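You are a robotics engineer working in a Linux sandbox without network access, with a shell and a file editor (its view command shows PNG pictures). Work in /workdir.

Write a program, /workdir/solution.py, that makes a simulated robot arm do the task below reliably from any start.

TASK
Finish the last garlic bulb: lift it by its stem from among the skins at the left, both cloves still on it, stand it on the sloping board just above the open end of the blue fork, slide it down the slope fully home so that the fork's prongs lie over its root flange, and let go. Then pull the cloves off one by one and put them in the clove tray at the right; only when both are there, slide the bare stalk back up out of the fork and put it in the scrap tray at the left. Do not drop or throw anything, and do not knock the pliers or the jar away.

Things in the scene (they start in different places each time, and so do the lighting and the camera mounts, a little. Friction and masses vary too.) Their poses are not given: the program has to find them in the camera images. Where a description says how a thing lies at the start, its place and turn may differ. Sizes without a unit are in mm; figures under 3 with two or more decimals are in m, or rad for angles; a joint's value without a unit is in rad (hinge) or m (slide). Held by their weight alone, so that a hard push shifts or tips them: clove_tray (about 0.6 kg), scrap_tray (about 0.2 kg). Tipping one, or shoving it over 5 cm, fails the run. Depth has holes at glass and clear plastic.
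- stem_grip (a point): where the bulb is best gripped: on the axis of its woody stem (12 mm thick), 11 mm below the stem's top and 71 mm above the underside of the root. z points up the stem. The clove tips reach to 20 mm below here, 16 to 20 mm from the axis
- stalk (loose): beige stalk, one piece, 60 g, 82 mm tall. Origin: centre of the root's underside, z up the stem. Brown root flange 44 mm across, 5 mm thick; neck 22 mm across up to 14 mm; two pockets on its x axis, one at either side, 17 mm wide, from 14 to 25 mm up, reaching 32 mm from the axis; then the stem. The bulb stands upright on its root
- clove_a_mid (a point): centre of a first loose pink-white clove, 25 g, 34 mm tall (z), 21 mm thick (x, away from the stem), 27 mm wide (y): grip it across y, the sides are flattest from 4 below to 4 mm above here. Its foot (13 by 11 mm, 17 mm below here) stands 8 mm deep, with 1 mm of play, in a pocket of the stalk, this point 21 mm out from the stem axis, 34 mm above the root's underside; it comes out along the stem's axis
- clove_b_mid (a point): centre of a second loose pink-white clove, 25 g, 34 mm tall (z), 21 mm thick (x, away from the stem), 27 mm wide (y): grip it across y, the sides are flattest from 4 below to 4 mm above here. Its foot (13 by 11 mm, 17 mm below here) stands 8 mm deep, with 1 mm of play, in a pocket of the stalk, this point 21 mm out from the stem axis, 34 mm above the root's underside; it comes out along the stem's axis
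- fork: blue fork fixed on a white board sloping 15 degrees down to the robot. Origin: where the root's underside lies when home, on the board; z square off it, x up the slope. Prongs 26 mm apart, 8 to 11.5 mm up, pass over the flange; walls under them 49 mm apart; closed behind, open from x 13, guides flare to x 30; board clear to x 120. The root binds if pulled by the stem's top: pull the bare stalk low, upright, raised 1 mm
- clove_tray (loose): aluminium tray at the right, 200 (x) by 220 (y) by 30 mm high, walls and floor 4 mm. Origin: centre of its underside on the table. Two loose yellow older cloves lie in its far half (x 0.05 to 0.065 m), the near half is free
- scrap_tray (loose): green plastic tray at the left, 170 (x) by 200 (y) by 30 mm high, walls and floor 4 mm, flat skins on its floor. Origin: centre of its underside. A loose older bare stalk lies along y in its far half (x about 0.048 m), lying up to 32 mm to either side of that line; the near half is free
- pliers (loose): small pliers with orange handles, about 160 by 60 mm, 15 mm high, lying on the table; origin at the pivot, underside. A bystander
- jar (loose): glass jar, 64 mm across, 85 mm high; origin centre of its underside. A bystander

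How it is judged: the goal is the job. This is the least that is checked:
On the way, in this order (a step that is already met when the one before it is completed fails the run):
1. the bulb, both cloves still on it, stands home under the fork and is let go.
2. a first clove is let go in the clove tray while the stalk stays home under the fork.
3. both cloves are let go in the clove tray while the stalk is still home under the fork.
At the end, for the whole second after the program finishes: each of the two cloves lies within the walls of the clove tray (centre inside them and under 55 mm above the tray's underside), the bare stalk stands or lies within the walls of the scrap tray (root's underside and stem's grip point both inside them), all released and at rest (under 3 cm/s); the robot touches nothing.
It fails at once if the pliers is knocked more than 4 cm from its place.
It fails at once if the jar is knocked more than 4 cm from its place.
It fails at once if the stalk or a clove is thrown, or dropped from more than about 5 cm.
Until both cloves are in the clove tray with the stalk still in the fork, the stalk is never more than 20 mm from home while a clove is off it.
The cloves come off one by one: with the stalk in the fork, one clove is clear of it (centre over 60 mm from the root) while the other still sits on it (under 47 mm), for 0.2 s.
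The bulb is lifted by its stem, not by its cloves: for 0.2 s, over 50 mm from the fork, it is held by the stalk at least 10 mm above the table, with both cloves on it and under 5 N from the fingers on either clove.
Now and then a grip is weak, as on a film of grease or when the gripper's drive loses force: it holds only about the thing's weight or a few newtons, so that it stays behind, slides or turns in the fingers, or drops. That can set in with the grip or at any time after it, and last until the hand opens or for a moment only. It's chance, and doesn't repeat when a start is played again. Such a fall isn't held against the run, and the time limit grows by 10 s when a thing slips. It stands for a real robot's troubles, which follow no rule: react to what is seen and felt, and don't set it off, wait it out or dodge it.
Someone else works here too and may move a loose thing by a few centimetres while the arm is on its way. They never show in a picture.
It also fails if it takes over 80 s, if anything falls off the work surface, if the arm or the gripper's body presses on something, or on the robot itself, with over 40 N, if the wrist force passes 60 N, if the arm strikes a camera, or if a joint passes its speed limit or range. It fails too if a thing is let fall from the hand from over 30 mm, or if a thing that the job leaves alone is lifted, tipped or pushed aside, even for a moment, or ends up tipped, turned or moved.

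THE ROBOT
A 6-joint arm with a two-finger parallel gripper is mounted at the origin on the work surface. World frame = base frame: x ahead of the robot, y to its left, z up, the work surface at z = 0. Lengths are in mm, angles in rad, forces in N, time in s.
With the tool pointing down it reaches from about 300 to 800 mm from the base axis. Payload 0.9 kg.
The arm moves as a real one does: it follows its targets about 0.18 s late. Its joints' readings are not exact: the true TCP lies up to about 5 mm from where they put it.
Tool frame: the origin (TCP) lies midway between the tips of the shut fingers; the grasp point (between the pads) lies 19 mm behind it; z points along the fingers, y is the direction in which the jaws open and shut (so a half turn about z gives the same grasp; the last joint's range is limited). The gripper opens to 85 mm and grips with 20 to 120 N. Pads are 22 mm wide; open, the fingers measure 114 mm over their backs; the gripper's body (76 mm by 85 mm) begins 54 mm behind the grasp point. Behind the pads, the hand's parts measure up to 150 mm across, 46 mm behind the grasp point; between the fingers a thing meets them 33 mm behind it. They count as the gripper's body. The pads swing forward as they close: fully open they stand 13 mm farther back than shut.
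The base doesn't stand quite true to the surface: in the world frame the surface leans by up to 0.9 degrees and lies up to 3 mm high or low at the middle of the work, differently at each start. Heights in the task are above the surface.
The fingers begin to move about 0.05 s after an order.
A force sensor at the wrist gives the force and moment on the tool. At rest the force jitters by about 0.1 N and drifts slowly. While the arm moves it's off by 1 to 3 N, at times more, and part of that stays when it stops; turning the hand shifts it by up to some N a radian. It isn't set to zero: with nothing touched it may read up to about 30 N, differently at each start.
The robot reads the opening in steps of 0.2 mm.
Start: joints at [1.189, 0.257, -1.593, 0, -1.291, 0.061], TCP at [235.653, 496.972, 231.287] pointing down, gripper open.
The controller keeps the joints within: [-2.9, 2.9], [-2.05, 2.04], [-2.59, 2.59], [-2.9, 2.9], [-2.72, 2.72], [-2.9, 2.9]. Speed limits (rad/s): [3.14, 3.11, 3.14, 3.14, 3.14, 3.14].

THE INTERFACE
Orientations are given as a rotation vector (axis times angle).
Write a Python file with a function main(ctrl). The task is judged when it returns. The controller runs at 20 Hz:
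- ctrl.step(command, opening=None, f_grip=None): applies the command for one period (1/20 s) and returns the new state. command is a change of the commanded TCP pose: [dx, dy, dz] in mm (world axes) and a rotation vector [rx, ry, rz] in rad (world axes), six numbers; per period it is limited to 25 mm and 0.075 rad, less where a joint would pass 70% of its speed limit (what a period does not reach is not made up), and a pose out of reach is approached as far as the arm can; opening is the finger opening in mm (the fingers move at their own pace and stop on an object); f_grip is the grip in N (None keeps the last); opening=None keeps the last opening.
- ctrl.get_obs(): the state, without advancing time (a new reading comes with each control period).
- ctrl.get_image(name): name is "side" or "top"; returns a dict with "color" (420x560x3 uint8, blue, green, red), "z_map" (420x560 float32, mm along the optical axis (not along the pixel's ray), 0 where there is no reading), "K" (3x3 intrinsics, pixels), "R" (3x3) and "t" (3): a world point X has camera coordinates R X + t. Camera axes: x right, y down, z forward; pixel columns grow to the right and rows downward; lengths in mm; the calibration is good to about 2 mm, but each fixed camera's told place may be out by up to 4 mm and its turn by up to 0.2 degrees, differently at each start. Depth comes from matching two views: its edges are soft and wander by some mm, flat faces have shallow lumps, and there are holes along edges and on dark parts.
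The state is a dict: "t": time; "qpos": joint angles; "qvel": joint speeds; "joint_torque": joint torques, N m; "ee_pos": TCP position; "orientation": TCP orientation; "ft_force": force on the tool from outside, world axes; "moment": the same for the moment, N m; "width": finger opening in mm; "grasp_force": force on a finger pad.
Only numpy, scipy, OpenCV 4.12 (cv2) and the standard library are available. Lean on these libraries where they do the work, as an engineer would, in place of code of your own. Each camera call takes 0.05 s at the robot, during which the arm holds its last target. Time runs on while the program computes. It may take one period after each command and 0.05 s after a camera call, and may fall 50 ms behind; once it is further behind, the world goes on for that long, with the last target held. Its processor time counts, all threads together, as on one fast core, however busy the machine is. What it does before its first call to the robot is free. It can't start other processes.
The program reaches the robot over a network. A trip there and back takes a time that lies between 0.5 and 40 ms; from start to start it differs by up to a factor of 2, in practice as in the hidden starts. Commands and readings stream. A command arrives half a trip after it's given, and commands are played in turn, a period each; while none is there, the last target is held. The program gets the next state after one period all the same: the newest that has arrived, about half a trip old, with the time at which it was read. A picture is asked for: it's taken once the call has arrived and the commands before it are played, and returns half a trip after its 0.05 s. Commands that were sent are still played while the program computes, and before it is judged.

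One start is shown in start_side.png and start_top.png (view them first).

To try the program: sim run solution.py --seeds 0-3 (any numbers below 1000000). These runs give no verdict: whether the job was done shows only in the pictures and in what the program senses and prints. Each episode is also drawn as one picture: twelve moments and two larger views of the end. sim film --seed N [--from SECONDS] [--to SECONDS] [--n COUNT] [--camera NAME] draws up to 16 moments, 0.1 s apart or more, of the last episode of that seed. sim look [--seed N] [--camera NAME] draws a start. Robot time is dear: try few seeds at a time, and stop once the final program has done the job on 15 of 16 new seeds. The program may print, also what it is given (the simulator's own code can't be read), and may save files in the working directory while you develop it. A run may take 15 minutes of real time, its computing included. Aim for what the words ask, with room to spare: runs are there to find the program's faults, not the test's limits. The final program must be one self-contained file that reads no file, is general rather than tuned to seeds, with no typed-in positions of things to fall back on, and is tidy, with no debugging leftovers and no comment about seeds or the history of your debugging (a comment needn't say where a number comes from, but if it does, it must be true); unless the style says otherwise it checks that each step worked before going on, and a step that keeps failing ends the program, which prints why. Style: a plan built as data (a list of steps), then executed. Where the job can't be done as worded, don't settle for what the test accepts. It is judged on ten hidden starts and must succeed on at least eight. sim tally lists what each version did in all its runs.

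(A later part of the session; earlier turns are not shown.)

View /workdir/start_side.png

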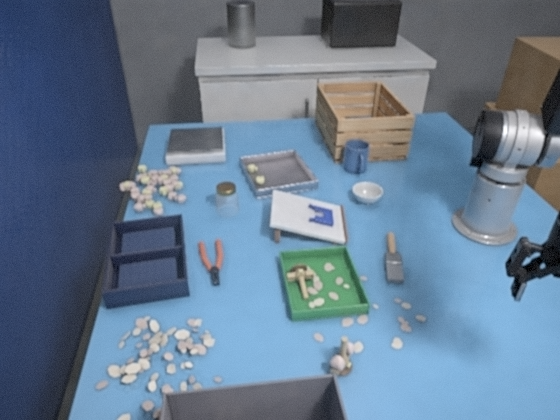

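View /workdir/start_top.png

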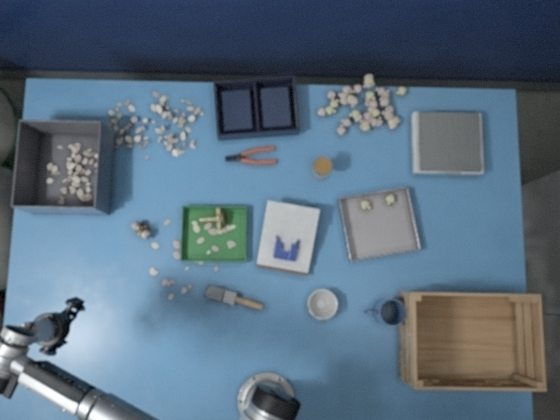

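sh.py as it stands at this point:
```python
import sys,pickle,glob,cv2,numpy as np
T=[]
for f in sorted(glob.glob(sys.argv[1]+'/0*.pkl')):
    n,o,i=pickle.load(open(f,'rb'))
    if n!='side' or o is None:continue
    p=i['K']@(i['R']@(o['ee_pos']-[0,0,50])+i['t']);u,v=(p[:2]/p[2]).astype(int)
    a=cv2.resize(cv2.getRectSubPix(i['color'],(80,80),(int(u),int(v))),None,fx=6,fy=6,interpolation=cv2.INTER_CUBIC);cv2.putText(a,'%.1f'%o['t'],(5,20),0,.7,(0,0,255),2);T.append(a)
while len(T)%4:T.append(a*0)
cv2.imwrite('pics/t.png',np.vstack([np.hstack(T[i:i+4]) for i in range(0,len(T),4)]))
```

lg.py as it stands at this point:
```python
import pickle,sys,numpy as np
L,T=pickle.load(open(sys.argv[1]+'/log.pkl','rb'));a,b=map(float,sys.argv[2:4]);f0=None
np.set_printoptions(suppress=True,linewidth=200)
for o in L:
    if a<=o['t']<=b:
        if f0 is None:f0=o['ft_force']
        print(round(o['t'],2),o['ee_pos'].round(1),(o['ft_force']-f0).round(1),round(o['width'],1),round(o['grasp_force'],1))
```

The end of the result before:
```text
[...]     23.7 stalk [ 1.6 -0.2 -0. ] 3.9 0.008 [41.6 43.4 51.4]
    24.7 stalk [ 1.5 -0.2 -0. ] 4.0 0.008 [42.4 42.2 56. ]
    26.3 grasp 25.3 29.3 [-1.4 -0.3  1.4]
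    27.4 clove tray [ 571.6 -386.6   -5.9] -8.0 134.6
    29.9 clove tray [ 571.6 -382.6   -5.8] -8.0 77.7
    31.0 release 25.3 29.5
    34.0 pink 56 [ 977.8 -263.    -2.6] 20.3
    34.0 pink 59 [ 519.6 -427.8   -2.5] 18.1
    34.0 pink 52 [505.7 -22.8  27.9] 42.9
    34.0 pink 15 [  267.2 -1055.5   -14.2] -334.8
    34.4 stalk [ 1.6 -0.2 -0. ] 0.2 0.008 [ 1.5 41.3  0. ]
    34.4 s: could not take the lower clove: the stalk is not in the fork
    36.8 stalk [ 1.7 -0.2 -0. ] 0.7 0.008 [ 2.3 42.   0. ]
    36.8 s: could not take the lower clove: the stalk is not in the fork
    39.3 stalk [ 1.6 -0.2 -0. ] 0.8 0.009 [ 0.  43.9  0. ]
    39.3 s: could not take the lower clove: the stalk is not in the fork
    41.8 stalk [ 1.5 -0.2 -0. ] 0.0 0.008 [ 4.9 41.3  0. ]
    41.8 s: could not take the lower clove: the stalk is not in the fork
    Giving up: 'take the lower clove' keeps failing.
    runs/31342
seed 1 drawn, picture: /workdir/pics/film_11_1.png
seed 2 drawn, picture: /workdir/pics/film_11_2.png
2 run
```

```bash
cd /workdir; python3 sh.py runs/2165; python3 -c "
import cv2;a=cv2.imread('pics/t.png');cv2.imwrite('pics/t.png',a[:960])"; python3 lg.py runs/2165 16.5 18.2
```

View /workdir/pics/t.png

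```text
16.53 [577.6 -27.7 126.2] [0. 0. 0.] 9.8 58.4
16.58 [578.2 -28.2 126.2] [ 0.1 -0.1  0.1] 9.8 58.4
16.63 [578.6 -28.5 126.2] [0.1 0.1 0.2] 9.8 58.4
16.68 [578.8 -28.6 126.2] [-0.   0.1  0.5] 9.8 58.4
16.73 [579.  -28.6 126.3] [-0.   0.   0.5] 9.8 58.4
16.85 [579.2 -28.8 126.2] [-0.1  0.1  0.4] 9.8 58.4
16.9 [579.2 -28.9 126.2] [0.  0.  0.4] 9.8 58.4
16.95 [579.4 -28.9 126.1] [-0.4 -0.1  0.6] 9.8 58.4
17.0 [579.8 -29.  125.8] [-0.3  0.   0.7] 9.8 58.4
17.05 [580.6 -29.1 125. ] [-0.1 -0.   0.7] 9.8 58.4
17.1 [581.6 -29.2 123.8] [0.1 0.2 0.5] 9.8 58.4
17.15 [582.2 -29.4 121.7] [0.4 0.6 0.5] 9.8 58.4
17.2 [582.8 -29.5 119. ] [-0.1  0.3 -0.1] 9.8 58.4
17.25 [583.5 -29.7 115.9] [-0.  -0.1 -0. ] 9.8 58.4
17.3 [584.4 -29.8 112.7] [ 0.2 -0.4  0. ] 9.8 58.4
17.35 [585.3 -30.  109.4] [ 0.3 -0.4 -0.7] 9.8 58.4
17.4 [586.2 -30.1 106.1] [ 0.2 -0.6 -0.1] 9.8 58.4
17.45 [587.  -30.  103.1] [0.2 0.2 0.6] 9.8 58.4
17.5 [587.2 -30.1 102.6] [-20.4   1.7  42.2] 9.8 63.4
17.55 [588.6 -30.1 103.1] [-26.6   2.1  51.8] 9.8 64.6
17.6 [589.1 -30.2 103.3] [-23.5   1.8  45.9] 9.8 63.8
17.65 [588.7 -30.2 103.4] [-14.1   0.9  27.3] 9.8 61.8
17.7 [588.4 -30.1 103.5] [-2.2  0.2  4.4] 9.8 59.3
17.75 [588.2 -30.  103.8] [0.5 0.2 0.4] 9.8 58.8
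17.8 [587.5 -30.  104.2] [-0.1  0.2  0.2] 9.8 58.8
17.85 [587.2 -29.9 105. ] [0.4 0.2 0.4] 9.8 58.8
17.9 [587.  -29.9 105.8] [0.5 0.2 0.4] 9.8 58.8
17.95 [586.6 -29.8 106.3] [0.1 0.1 0.3] 9.8 58.8
18.0 [586.2 -29.8 106.7] [0.  0.1 0.4] 9.8 58.8
18.05 [586.  -29.8 106.9] [0.1 0.1 0.3] 9.8 58.8
18.1 [585.8 -29.7 107.1] [ 0.3 -0.   0.3] 9.8 58.8
18.15 [585.6 -29.7 107.3] [ 0.2 -0.1  0.2] 9.8 58.8
18.2 [585.5 -29.7 107.4] [ 0.2 -0.2  0.4] 9.8 58.8
```

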